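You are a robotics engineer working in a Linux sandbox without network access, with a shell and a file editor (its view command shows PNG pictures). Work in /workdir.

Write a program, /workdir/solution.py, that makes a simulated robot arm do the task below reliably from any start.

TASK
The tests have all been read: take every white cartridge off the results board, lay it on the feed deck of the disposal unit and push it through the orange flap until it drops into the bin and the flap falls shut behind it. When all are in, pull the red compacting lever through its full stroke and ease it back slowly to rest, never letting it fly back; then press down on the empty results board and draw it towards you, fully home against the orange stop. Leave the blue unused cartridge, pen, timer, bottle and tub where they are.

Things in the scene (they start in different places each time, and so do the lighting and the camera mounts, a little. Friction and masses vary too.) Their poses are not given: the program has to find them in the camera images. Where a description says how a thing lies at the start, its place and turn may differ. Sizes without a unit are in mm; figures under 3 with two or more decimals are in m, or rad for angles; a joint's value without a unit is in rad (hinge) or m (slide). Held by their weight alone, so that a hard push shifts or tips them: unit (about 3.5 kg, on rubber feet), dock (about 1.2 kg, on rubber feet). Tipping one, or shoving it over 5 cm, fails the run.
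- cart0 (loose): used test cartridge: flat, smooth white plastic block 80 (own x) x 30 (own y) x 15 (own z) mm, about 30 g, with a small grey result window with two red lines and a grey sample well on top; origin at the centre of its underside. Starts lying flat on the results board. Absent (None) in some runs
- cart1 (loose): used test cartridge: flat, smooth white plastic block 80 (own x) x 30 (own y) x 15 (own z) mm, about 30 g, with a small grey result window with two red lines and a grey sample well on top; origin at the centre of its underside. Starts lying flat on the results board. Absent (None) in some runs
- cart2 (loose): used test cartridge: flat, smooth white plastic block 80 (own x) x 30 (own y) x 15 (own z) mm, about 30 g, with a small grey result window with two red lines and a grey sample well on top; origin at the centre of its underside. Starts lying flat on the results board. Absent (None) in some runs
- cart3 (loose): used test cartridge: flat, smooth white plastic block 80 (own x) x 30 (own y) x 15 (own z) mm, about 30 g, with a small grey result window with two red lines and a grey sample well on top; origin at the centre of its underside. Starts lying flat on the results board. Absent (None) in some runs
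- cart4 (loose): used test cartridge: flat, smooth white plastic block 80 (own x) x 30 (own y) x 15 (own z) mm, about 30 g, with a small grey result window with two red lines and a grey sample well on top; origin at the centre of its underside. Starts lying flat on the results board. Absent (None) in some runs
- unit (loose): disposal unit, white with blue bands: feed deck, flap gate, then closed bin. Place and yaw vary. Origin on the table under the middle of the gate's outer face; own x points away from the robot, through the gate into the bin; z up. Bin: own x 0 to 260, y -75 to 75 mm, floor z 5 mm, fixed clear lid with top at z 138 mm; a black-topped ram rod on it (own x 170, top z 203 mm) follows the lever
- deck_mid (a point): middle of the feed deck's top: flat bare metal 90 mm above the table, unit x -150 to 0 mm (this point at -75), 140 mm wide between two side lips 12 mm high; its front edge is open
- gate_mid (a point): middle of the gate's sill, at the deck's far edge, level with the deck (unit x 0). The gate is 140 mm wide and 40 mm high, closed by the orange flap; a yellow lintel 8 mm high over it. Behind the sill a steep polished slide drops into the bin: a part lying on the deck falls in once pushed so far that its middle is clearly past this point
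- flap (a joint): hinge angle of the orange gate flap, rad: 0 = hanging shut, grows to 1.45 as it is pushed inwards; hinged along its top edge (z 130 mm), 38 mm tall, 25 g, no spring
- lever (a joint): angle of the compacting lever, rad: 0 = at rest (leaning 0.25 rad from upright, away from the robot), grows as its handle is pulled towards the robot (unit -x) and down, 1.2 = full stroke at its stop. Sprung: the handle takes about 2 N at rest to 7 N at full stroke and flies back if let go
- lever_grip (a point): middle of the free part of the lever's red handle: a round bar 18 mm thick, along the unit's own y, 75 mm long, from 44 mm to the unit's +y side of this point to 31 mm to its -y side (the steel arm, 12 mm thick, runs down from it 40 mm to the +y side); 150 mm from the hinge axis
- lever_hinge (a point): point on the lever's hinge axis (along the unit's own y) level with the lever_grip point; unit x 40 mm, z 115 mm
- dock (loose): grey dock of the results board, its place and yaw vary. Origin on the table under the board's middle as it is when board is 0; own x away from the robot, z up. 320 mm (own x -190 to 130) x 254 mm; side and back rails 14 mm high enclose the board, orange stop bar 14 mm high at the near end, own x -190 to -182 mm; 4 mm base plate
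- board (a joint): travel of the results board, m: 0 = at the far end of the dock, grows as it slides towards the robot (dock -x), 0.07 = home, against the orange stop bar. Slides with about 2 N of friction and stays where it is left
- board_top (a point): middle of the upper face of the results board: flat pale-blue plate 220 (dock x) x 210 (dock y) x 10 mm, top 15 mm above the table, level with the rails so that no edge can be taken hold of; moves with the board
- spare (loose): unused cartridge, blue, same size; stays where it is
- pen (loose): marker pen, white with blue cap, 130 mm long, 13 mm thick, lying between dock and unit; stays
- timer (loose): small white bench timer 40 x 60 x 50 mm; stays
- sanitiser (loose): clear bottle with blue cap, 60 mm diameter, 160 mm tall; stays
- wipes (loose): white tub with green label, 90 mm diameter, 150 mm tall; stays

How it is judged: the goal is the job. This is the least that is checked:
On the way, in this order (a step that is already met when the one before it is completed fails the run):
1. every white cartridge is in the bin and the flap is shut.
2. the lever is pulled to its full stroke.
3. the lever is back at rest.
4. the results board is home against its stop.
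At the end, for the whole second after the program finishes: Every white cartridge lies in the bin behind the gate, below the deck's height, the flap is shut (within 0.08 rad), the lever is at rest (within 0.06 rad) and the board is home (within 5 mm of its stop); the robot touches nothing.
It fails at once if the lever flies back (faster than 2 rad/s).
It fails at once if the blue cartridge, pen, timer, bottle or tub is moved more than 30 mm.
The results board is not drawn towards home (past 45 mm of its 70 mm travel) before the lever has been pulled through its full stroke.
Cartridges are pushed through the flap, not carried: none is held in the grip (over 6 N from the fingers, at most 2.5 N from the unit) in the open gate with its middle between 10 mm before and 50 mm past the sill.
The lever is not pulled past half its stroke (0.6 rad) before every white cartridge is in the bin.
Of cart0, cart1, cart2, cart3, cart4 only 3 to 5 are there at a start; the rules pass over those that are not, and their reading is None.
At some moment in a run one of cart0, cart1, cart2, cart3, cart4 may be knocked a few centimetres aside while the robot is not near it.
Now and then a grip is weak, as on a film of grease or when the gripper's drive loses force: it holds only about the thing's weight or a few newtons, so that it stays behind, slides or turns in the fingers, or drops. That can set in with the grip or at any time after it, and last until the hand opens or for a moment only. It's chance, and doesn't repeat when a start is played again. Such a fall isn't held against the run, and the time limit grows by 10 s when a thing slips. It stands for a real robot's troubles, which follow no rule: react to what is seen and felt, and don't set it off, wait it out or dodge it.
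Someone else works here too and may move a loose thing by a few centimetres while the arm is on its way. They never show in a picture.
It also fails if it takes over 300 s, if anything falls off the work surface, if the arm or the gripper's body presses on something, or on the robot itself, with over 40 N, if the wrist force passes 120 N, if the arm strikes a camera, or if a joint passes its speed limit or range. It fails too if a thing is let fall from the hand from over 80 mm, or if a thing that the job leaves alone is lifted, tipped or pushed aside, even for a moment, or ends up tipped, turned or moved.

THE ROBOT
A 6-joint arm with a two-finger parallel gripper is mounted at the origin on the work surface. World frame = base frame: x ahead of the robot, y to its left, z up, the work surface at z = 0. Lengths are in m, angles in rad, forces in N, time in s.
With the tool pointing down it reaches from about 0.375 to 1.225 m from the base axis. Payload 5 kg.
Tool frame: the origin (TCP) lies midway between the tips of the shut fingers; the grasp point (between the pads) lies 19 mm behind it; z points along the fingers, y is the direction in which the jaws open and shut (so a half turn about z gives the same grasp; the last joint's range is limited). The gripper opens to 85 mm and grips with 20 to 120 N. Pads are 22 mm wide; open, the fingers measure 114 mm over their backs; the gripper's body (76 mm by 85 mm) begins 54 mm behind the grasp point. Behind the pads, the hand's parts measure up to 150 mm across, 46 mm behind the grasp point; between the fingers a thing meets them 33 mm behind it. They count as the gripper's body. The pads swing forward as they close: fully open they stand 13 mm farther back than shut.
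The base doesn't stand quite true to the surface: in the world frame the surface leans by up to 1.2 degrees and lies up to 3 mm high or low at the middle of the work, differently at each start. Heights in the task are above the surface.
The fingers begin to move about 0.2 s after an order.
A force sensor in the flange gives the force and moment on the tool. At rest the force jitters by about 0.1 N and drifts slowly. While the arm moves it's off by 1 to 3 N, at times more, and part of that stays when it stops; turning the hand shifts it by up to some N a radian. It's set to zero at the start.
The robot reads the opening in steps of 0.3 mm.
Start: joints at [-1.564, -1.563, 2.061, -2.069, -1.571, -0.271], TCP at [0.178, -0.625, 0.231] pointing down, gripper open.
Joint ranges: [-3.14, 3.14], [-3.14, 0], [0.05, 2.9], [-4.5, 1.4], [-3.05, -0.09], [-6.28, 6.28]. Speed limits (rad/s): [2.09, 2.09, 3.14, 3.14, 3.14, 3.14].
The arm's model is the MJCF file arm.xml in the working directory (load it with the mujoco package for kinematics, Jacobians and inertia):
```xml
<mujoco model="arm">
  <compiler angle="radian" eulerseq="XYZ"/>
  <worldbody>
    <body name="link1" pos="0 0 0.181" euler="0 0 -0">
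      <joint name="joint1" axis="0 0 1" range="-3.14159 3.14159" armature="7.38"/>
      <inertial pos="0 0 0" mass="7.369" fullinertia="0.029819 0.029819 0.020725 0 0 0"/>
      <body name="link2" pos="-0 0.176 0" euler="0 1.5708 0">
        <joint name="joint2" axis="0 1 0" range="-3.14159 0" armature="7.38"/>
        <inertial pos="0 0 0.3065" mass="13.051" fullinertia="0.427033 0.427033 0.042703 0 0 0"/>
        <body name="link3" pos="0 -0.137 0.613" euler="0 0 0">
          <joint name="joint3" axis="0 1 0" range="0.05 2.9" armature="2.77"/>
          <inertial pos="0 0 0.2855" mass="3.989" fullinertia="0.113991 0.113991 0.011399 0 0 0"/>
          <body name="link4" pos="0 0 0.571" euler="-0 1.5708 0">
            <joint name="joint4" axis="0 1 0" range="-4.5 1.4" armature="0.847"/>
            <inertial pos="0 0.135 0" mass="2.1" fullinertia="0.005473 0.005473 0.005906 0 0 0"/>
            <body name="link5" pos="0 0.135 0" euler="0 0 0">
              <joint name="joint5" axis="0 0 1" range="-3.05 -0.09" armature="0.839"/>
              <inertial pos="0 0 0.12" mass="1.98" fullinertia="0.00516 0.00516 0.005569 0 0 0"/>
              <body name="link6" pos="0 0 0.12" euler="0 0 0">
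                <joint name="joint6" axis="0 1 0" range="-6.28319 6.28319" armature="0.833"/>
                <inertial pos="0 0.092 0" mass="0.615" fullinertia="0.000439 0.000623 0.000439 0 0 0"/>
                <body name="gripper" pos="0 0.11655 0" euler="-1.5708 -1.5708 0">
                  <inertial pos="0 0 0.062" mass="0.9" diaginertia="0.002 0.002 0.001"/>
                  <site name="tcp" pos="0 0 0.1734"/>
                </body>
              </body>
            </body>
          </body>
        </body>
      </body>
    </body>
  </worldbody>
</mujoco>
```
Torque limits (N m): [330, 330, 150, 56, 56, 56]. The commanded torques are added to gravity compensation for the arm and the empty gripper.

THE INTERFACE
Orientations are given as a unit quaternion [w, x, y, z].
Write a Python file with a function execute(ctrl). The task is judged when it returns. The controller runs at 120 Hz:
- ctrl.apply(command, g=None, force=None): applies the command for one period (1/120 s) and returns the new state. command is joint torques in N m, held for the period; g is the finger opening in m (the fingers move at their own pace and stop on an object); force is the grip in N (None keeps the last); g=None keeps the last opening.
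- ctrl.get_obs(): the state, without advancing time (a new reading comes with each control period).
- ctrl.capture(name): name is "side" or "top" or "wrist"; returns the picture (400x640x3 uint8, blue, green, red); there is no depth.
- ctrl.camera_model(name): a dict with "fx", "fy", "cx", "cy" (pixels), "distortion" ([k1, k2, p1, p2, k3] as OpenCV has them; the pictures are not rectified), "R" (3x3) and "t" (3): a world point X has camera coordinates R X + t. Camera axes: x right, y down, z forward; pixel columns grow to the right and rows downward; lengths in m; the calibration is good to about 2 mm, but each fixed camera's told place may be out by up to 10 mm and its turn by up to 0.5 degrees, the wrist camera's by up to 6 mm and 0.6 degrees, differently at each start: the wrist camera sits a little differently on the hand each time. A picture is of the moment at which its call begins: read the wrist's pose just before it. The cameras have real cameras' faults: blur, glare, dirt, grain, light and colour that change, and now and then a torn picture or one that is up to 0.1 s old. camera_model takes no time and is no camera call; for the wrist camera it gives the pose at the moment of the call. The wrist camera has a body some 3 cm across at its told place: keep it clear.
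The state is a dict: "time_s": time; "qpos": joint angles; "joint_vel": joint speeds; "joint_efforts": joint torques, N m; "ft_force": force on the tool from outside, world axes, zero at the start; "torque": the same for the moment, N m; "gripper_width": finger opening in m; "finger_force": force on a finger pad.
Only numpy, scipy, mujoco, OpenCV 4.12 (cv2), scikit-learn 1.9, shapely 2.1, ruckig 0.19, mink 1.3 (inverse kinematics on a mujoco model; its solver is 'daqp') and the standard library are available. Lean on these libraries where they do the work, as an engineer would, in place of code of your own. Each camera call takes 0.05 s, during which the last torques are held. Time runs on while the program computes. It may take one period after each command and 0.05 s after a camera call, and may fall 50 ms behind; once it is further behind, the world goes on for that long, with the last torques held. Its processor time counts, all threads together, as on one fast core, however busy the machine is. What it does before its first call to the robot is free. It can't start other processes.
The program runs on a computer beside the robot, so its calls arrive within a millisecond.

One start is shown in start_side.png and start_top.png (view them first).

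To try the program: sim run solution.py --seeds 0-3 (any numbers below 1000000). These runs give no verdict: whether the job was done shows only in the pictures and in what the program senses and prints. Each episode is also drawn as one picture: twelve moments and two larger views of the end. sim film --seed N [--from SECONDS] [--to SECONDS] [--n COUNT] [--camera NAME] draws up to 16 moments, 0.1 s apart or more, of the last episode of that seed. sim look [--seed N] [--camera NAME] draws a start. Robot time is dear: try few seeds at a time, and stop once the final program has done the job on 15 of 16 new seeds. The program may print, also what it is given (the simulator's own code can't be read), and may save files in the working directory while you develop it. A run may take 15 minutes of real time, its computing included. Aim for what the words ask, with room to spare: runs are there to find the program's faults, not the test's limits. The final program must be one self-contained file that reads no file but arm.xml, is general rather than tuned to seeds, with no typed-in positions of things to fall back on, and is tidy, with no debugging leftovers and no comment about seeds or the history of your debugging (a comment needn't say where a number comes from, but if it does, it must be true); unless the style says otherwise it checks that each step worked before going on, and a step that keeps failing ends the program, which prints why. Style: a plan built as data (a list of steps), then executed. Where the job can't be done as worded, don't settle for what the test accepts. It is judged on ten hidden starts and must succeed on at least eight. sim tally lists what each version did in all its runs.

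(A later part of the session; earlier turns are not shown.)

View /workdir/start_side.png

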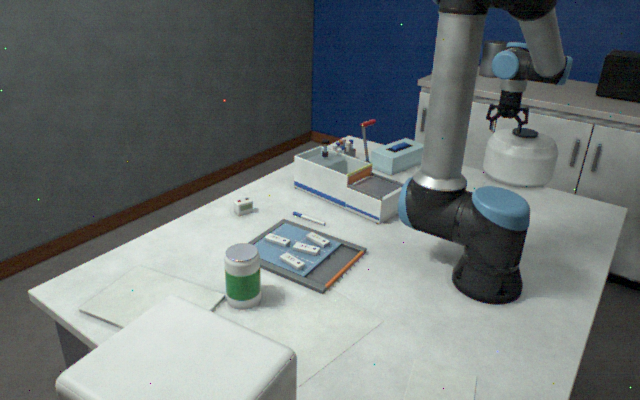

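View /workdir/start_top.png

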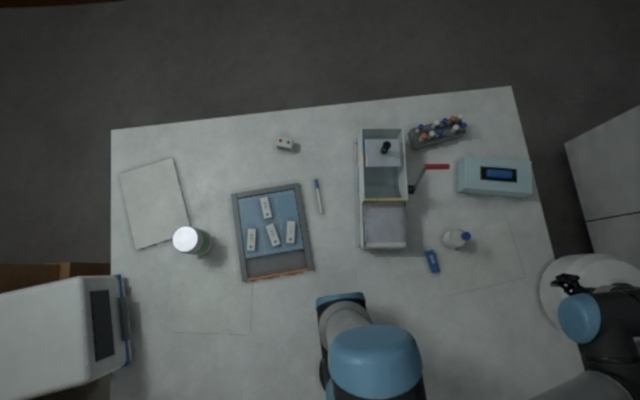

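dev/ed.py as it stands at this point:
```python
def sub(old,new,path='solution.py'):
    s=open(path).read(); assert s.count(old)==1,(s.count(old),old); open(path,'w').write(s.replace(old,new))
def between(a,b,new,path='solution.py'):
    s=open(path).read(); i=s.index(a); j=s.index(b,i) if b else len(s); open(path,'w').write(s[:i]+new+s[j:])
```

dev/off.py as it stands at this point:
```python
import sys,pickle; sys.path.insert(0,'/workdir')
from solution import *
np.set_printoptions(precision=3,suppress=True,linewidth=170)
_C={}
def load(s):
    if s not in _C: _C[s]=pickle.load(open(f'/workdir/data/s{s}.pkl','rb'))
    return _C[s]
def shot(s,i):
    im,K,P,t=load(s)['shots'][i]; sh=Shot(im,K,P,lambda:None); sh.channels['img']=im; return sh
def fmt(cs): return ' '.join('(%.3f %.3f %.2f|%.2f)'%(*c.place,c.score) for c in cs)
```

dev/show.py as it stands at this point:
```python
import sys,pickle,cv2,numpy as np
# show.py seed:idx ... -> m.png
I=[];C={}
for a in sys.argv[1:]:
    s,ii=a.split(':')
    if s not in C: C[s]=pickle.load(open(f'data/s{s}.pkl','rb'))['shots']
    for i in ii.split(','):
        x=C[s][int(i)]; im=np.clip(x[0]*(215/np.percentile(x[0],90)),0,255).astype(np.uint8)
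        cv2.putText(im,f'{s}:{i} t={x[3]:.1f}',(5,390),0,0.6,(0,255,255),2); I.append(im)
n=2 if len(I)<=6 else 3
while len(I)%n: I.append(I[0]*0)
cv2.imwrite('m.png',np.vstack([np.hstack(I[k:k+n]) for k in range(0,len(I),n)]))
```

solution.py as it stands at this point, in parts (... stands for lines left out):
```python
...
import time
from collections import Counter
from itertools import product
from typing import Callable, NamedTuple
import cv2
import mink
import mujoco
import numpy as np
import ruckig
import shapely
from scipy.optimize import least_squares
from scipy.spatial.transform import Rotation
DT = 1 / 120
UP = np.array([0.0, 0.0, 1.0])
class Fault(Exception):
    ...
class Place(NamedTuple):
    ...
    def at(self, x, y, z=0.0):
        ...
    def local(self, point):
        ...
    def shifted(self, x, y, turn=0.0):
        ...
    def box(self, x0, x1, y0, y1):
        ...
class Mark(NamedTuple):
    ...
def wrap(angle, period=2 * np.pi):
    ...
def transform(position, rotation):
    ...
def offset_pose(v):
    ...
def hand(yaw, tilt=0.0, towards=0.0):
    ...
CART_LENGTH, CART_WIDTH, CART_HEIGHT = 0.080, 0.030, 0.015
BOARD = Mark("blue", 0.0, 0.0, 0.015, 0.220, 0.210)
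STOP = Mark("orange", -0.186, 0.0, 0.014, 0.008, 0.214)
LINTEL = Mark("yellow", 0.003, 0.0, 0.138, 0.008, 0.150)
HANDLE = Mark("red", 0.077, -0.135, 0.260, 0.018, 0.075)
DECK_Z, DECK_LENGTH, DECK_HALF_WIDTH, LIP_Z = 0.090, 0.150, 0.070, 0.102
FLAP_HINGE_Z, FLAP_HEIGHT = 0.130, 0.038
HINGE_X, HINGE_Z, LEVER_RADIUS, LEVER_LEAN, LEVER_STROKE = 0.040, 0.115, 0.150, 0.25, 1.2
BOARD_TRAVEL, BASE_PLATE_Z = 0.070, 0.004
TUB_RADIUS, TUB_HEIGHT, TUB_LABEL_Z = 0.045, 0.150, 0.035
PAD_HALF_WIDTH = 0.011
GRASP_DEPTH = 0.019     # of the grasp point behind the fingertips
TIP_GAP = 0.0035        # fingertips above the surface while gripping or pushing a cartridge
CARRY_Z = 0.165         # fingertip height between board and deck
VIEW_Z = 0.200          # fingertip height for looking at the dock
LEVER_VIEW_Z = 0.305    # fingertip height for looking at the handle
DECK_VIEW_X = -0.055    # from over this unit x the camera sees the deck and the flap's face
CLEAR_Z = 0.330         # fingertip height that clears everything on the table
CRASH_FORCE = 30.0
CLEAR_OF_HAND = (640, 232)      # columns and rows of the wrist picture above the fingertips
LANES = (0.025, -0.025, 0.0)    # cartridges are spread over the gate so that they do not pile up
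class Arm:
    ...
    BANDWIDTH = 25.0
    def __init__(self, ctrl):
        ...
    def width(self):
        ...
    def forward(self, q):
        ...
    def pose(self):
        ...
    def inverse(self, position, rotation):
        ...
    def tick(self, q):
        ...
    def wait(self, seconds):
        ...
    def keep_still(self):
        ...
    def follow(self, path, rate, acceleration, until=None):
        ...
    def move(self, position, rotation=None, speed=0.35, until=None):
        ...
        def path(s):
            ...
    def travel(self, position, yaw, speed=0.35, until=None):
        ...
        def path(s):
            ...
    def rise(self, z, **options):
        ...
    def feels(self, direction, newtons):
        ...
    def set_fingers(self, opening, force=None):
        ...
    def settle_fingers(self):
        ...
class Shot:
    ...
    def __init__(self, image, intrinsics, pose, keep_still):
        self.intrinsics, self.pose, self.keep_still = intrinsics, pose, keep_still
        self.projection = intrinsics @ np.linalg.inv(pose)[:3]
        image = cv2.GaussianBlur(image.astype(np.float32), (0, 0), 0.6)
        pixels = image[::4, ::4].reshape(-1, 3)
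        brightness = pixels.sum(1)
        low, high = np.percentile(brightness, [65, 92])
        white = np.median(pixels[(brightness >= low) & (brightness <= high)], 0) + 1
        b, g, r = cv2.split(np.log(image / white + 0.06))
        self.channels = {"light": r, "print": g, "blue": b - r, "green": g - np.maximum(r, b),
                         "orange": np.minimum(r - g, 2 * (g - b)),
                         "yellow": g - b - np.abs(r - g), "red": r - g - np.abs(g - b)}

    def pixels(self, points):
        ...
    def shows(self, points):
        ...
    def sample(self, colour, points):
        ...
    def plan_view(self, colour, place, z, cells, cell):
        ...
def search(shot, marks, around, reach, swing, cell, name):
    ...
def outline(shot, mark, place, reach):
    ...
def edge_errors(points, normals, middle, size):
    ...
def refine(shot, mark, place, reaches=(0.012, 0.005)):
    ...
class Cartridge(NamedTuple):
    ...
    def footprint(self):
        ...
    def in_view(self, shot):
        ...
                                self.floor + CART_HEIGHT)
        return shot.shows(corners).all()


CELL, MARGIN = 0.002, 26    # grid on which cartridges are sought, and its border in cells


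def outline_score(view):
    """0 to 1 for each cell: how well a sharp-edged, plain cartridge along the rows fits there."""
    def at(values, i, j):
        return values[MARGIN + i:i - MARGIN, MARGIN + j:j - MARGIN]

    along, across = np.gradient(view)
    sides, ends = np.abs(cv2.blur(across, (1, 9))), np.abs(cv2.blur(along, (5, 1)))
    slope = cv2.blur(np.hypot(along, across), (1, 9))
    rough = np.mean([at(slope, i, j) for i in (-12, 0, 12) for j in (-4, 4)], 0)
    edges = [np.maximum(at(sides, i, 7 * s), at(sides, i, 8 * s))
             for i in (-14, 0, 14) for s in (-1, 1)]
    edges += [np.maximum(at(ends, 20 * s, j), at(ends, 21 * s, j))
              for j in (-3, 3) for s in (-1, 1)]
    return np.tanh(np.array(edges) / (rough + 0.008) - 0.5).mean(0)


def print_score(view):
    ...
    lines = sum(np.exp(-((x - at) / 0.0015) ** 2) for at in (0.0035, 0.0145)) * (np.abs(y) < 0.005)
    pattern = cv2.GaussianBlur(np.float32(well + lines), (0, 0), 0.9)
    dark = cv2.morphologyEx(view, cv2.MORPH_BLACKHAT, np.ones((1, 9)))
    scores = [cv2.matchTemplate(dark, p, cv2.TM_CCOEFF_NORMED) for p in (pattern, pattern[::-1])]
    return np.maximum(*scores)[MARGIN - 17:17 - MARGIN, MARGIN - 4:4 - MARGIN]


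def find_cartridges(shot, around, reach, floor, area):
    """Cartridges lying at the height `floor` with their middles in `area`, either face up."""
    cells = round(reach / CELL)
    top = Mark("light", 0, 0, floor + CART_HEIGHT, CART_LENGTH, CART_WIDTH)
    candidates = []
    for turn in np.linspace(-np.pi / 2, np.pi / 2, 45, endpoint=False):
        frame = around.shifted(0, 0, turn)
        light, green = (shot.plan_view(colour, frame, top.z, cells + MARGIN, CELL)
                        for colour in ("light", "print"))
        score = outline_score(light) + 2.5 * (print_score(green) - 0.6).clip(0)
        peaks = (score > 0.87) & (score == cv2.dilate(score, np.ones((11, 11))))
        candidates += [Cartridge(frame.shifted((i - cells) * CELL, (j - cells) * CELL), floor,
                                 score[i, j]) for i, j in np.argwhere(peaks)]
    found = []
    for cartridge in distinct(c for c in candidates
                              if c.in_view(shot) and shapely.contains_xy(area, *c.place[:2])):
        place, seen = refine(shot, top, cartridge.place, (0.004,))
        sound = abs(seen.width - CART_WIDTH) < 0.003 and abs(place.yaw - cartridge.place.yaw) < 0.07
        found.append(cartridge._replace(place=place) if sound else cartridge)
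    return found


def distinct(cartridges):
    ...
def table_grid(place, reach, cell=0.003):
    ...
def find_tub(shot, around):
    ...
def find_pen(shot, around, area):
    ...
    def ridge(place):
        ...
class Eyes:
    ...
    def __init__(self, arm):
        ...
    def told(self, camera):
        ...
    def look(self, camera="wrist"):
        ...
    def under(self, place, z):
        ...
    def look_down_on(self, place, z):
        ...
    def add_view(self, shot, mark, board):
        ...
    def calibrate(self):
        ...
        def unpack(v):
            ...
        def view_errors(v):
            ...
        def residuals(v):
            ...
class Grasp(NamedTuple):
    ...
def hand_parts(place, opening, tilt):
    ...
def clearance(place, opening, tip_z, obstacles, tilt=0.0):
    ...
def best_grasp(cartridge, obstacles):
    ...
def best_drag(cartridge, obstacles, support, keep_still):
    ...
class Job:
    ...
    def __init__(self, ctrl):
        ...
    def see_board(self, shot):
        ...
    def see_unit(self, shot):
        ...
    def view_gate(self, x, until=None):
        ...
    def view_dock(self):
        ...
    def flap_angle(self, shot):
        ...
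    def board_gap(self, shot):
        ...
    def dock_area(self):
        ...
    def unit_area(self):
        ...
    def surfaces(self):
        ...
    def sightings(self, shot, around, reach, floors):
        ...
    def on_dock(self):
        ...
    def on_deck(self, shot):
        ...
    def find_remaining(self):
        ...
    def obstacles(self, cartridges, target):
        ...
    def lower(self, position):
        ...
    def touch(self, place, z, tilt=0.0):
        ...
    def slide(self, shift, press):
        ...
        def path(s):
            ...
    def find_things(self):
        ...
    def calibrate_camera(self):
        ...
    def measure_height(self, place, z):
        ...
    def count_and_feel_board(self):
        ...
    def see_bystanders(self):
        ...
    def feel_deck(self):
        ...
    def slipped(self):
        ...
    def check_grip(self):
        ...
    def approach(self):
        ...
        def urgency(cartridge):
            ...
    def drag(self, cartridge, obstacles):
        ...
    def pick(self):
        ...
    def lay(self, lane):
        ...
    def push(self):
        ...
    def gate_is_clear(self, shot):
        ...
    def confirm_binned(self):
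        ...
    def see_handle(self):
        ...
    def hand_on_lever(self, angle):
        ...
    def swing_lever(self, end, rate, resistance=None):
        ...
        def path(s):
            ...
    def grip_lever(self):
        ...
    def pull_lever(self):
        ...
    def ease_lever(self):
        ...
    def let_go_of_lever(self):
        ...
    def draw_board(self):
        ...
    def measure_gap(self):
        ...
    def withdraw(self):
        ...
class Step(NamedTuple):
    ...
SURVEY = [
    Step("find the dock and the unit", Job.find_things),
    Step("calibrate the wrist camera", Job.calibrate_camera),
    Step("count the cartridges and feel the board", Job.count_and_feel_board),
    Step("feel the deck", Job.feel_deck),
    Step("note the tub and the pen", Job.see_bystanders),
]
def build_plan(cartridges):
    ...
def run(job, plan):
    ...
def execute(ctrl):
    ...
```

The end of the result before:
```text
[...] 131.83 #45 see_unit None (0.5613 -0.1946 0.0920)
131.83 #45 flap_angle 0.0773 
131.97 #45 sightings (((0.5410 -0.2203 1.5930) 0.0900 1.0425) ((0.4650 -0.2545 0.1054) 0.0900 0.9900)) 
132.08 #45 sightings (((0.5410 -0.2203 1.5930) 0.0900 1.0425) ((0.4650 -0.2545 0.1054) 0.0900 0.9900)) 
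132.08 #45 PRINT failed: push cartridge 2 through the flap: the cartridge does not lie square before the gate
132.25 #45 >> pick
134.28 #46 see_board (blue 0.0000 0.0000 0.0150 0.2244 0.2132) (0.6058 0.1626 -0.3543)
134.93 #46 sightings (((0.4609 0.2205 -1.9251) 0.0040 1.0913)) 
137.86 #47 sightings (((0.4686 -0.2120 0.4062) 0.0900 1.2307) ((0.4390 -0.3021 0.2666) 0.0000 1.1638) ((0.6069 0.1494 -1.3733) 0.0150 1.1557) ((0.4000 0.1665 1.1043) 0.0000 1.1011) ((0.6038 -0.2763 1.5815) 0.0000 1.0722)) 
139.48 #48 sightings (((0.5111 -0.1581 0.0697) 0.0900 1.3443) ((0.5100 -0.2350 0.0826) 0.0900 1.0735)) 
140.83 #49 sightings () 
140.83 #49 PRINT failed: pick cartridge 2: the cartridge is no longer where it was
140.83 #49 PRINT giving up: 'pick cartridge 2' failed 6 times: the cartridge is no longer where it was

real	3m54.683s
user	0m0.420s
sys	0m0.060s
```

```bash
cd /workdir; cat > dev/e4.py <<'E'
from ed import *
between('def outline_score','def find_cartridges','''def nearby(values, i, j):
    """For each cell inside the border, the value i rows and j columns away."""
    return values[MARGIN + i:i - MARGIN, MARGIN + j:j - MARGIN]


def outline_score(light):
    """Up to 1 for each cell: how well a sharp-edged, plain cartridge along the rows fits there."""
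    along, across = np.gradient(light)
    sides, ends = np.abs(cv2.blur(across, (1, 9))), np.abs(cv2.blur(along, (5, 1)))
    slope = cv2.blur(np.hypot(along, across), (1, 9))
    rough = np.mean([nearby(slope, i, j) for i, j in product((-12, 0, 12), (-4, 4))], 0)
    edges = [np.maximum(nearby(sides, i, 7 * s), nearby(sides, i, 8 * s))
             for i, s in product((-14, 0, 14), (-1, 1))]
    edges += [np.maximum(nearby(ends, 20 * s, j), nearby(ends, 21 * s, j))
              for j, s in product((-3, 3), (-1, 1))]
    return np.tanh(np.array(edges) / (rough + 0.008) - 0.5).mean(0)


def print_score(light, pink):
    """Up to 1 for each cell: a dark sample well towards one end and red lines towards the other."""
    spots, patches = cv2.blur(light, (3, 3)), cv2.blur(pink, (3, 7))
    ring = ((4, 0), (-4, 0), (0, 4), (0, -4), (3, 3), (3, -3), (-3, 3), (-3, -3))
    scores = []
    for s in (-1, 1):
        well = (np.min([nearby(light, i - 13 * s, j) for i, j in ring], 0)
                - nearby(spots, -13 * s, 0))
        lines = nearby(patches, 4 * s, 0) - np.max(
            [nearby(patches, i * s, j) for i, j in ((4, 5), (4, -5), (-5, 0), (14, 0))], 0)
        scores.append(np.minimum((well - 0.05) / 0.12, (lines - 0.012) / 0.025))
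    return np.maximum(*scores).clip(0, 1)


''')
between('        light, green = (shot','        peaks =','''        light, pink = (shot.plan_view(colour, frame, top.z, cells + MARGIN, CELL)
                       for colour in ("light", "pink"))
        score = outline_score(light) + 0.7 * print_score(light, pink)
''')
sub('"print": g,','"pink": r - g,')
E
python dev/e4.py; cat > dev/t3.py <<'E'
from off import *
import solution,re,inspect
src=inspect.getsource(find_cartridges).replace('score > 0.87','score > 0.72'); exec(src,solution.__dict__)
from multiprocessing import Pool
def work(a):
    s,i,b,u=a; cv2.setNumThreads(1)
    j=Job.__new__(Job); j.board,j.unit=b,u; sh=shot(s,i); out=[]
    for c in j.sightings(sh,Place(*sh.pose[:2,3],0),.2,j.surfaces()):
        im=sh.plan_view('img',c.place,c.floor+.015,55,.001)[:,22:-22]; im=np.clip(im*(220/np.percentile(im,97)),0,255).astype(np.uint8)
        im=cv2.copyMakeBorder(im,0,26,0,2,0)
        cv2.putText(im,f'{c.score:.2f}',(0,122),0,.4,(0,255,255));cv2.putText(im,f'{s}:{i}',(0,134),0,.4,(0,255,255))
        out.append((c.score,im))
    return out
jobs=[]
for s in sys.argv[1:]:
    ev=load(s)['ev']; g=lambda k:[(int(re.search(r'#(\d+)',e).group(1)),Place(*map(float,e[e.rindex('(')+1:e.rindex(')')].split()))) for e in ev if k in e]
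    B,U=g('see_board'),g('see_unit')
    last=lambda L,i:([p for k,p in L if k<=i] or [L[0][1]])[-1]
    jobs+=[(s,i,last(B,i),last(U,i)) for i in range(5,len(load(s)['shots']))]
R=sorted(sum(Pool(4).map(work,jobs),[]),key=lambda r:r[0]); print(len(R),np.histogram([r[0] for r in R],np.arange(.7,1.8,.1))[0])
I=[r[1] for r in R][:160]
while len(I)%20: I.append(I[0]*0)
cv2.imwrite('m.png',np.vstack([np.hstack(I[k:k+20]) for k in range(0,len(I),20)]))
E
time python dev/t3.py 1 2 3; grep -h -E "calibrate |bystan|flap_a" data/s3.txt
```

View /workdir/m.png

```text
217 [76 38 13  7  2  2  0  8  5 31]
 12.23 #4 calibrate 0.0004 ([-0.8163 -0.6292 -0.5173] [ 0.0953  0.1465 -0.028 ] [-0.6186  0.0502] 0.0011)
 12.23 #4 PRINT done: calibrate the wrist camera
 19.54 #5 calibrate 0.0004 ([-0.8192 -1.0396  1.0928] [ 0.1074  0.1497 -0.0298] [-0.6455 -0.0009] -0.0012)
 27.26 #7 calibrate 0.0005 ([-0.6434 -0.6349  0.5138] [ 0.1361  0.1298 -0.0549] [-0.7416 -0.4203] -0.0027)
 47.64 #13 flap_angle 0.0785 

real	0m28.808s
user	1m42.405s
sys	0m0.585s
```

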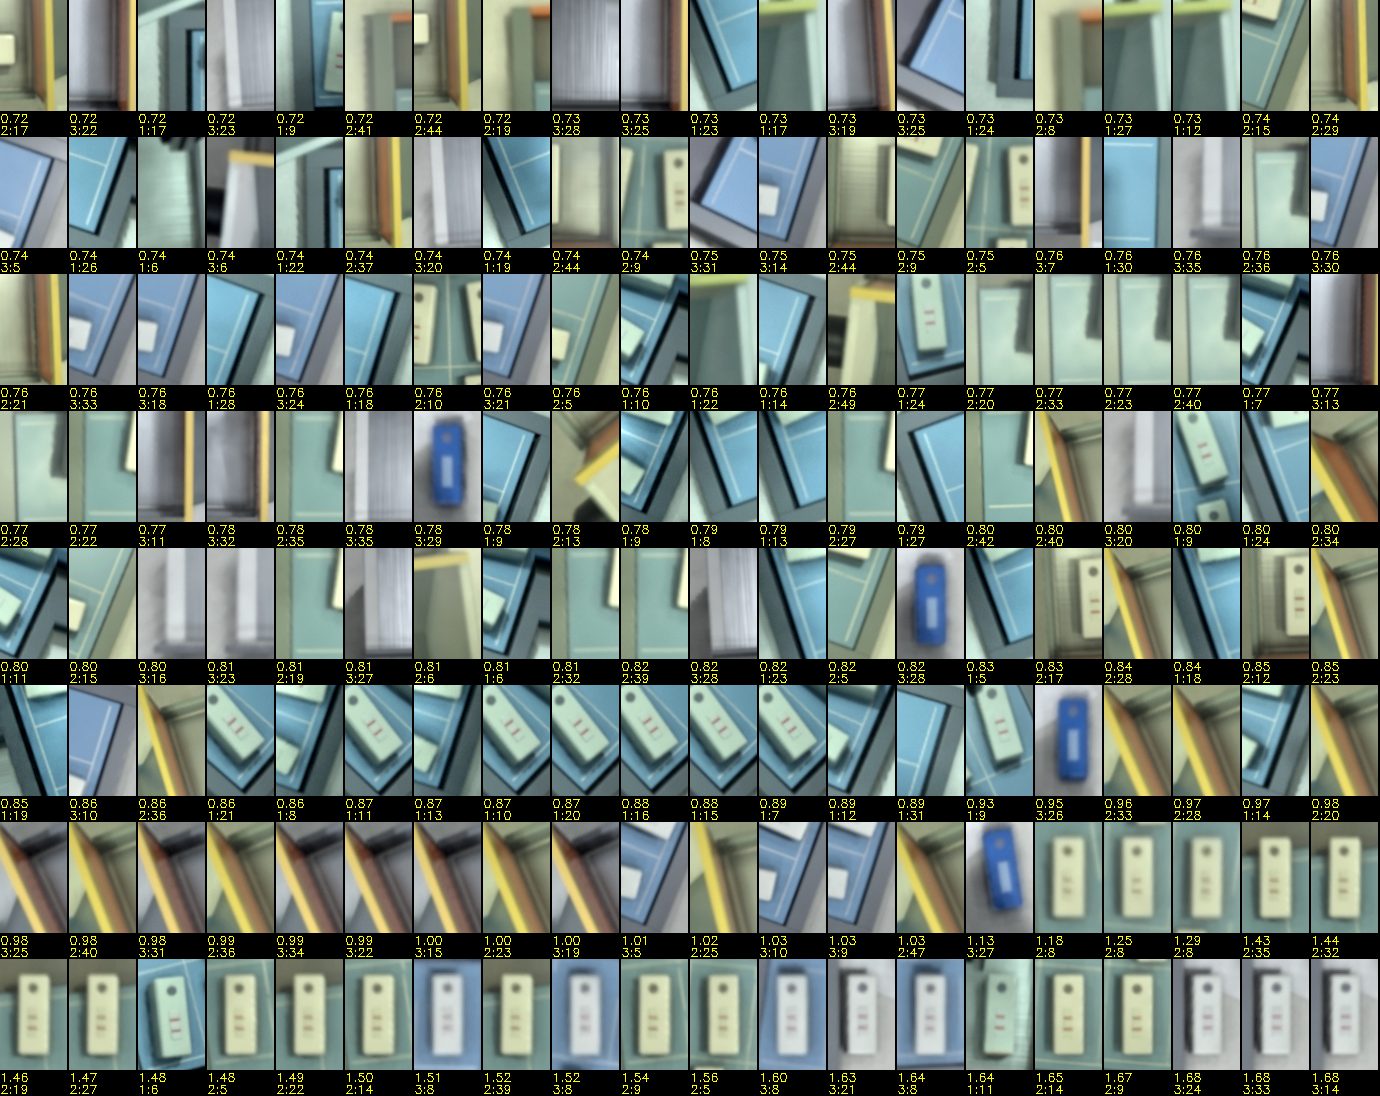

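```bash
cd /workdir; cat > dev/e5.py <<'E'
from ed import *
sub('def find_cartridges','''def body_penalty(light, blue):
    """For each cell, how far the unprinted part of a cartridge there is from an even white."""
    points = [(i, j) for i, j in product((-17, -8, 0, 8, 17), (-5, 5))] + [(-18, 0), (18, 0)]
    light, blue = (np.array([nearby(view, i, j) for i, j in points])
                   for view in (cv2.blur(light, (1, 3)), cv2.blur(blue, (3, 3))))
    return (2 * (light.std(0) - 0.10).clip(0) + 5 * (blue.std(0) - 0.04).clip(0)
            + 2 * (np.abs(blue.mean(0) + 0.04) - 0.15).clip(0))


def find_cartridges''')
between('        light, pink = (shot','        peaks =','''        light, pink, blue = (shot.plan_view(colour, frame, top.z, cells + MARGIN, CELL)
                             for colour in ("light", "pink", "blue"))
        score = outline_score(light) + 0.7 * print_score(light, pink) - body_penalty(light, blue)
''')
E
python dev/e5.py; python dev/t3.py 1 2 3; cp m.png m1.png; python dev/show.py 2:8,13,19 3:8,13,14
```

View /workdir/m1.png

View /workdir/m.png

```text
96 [11  3  0  0  1  2  0  8  6 39]
```

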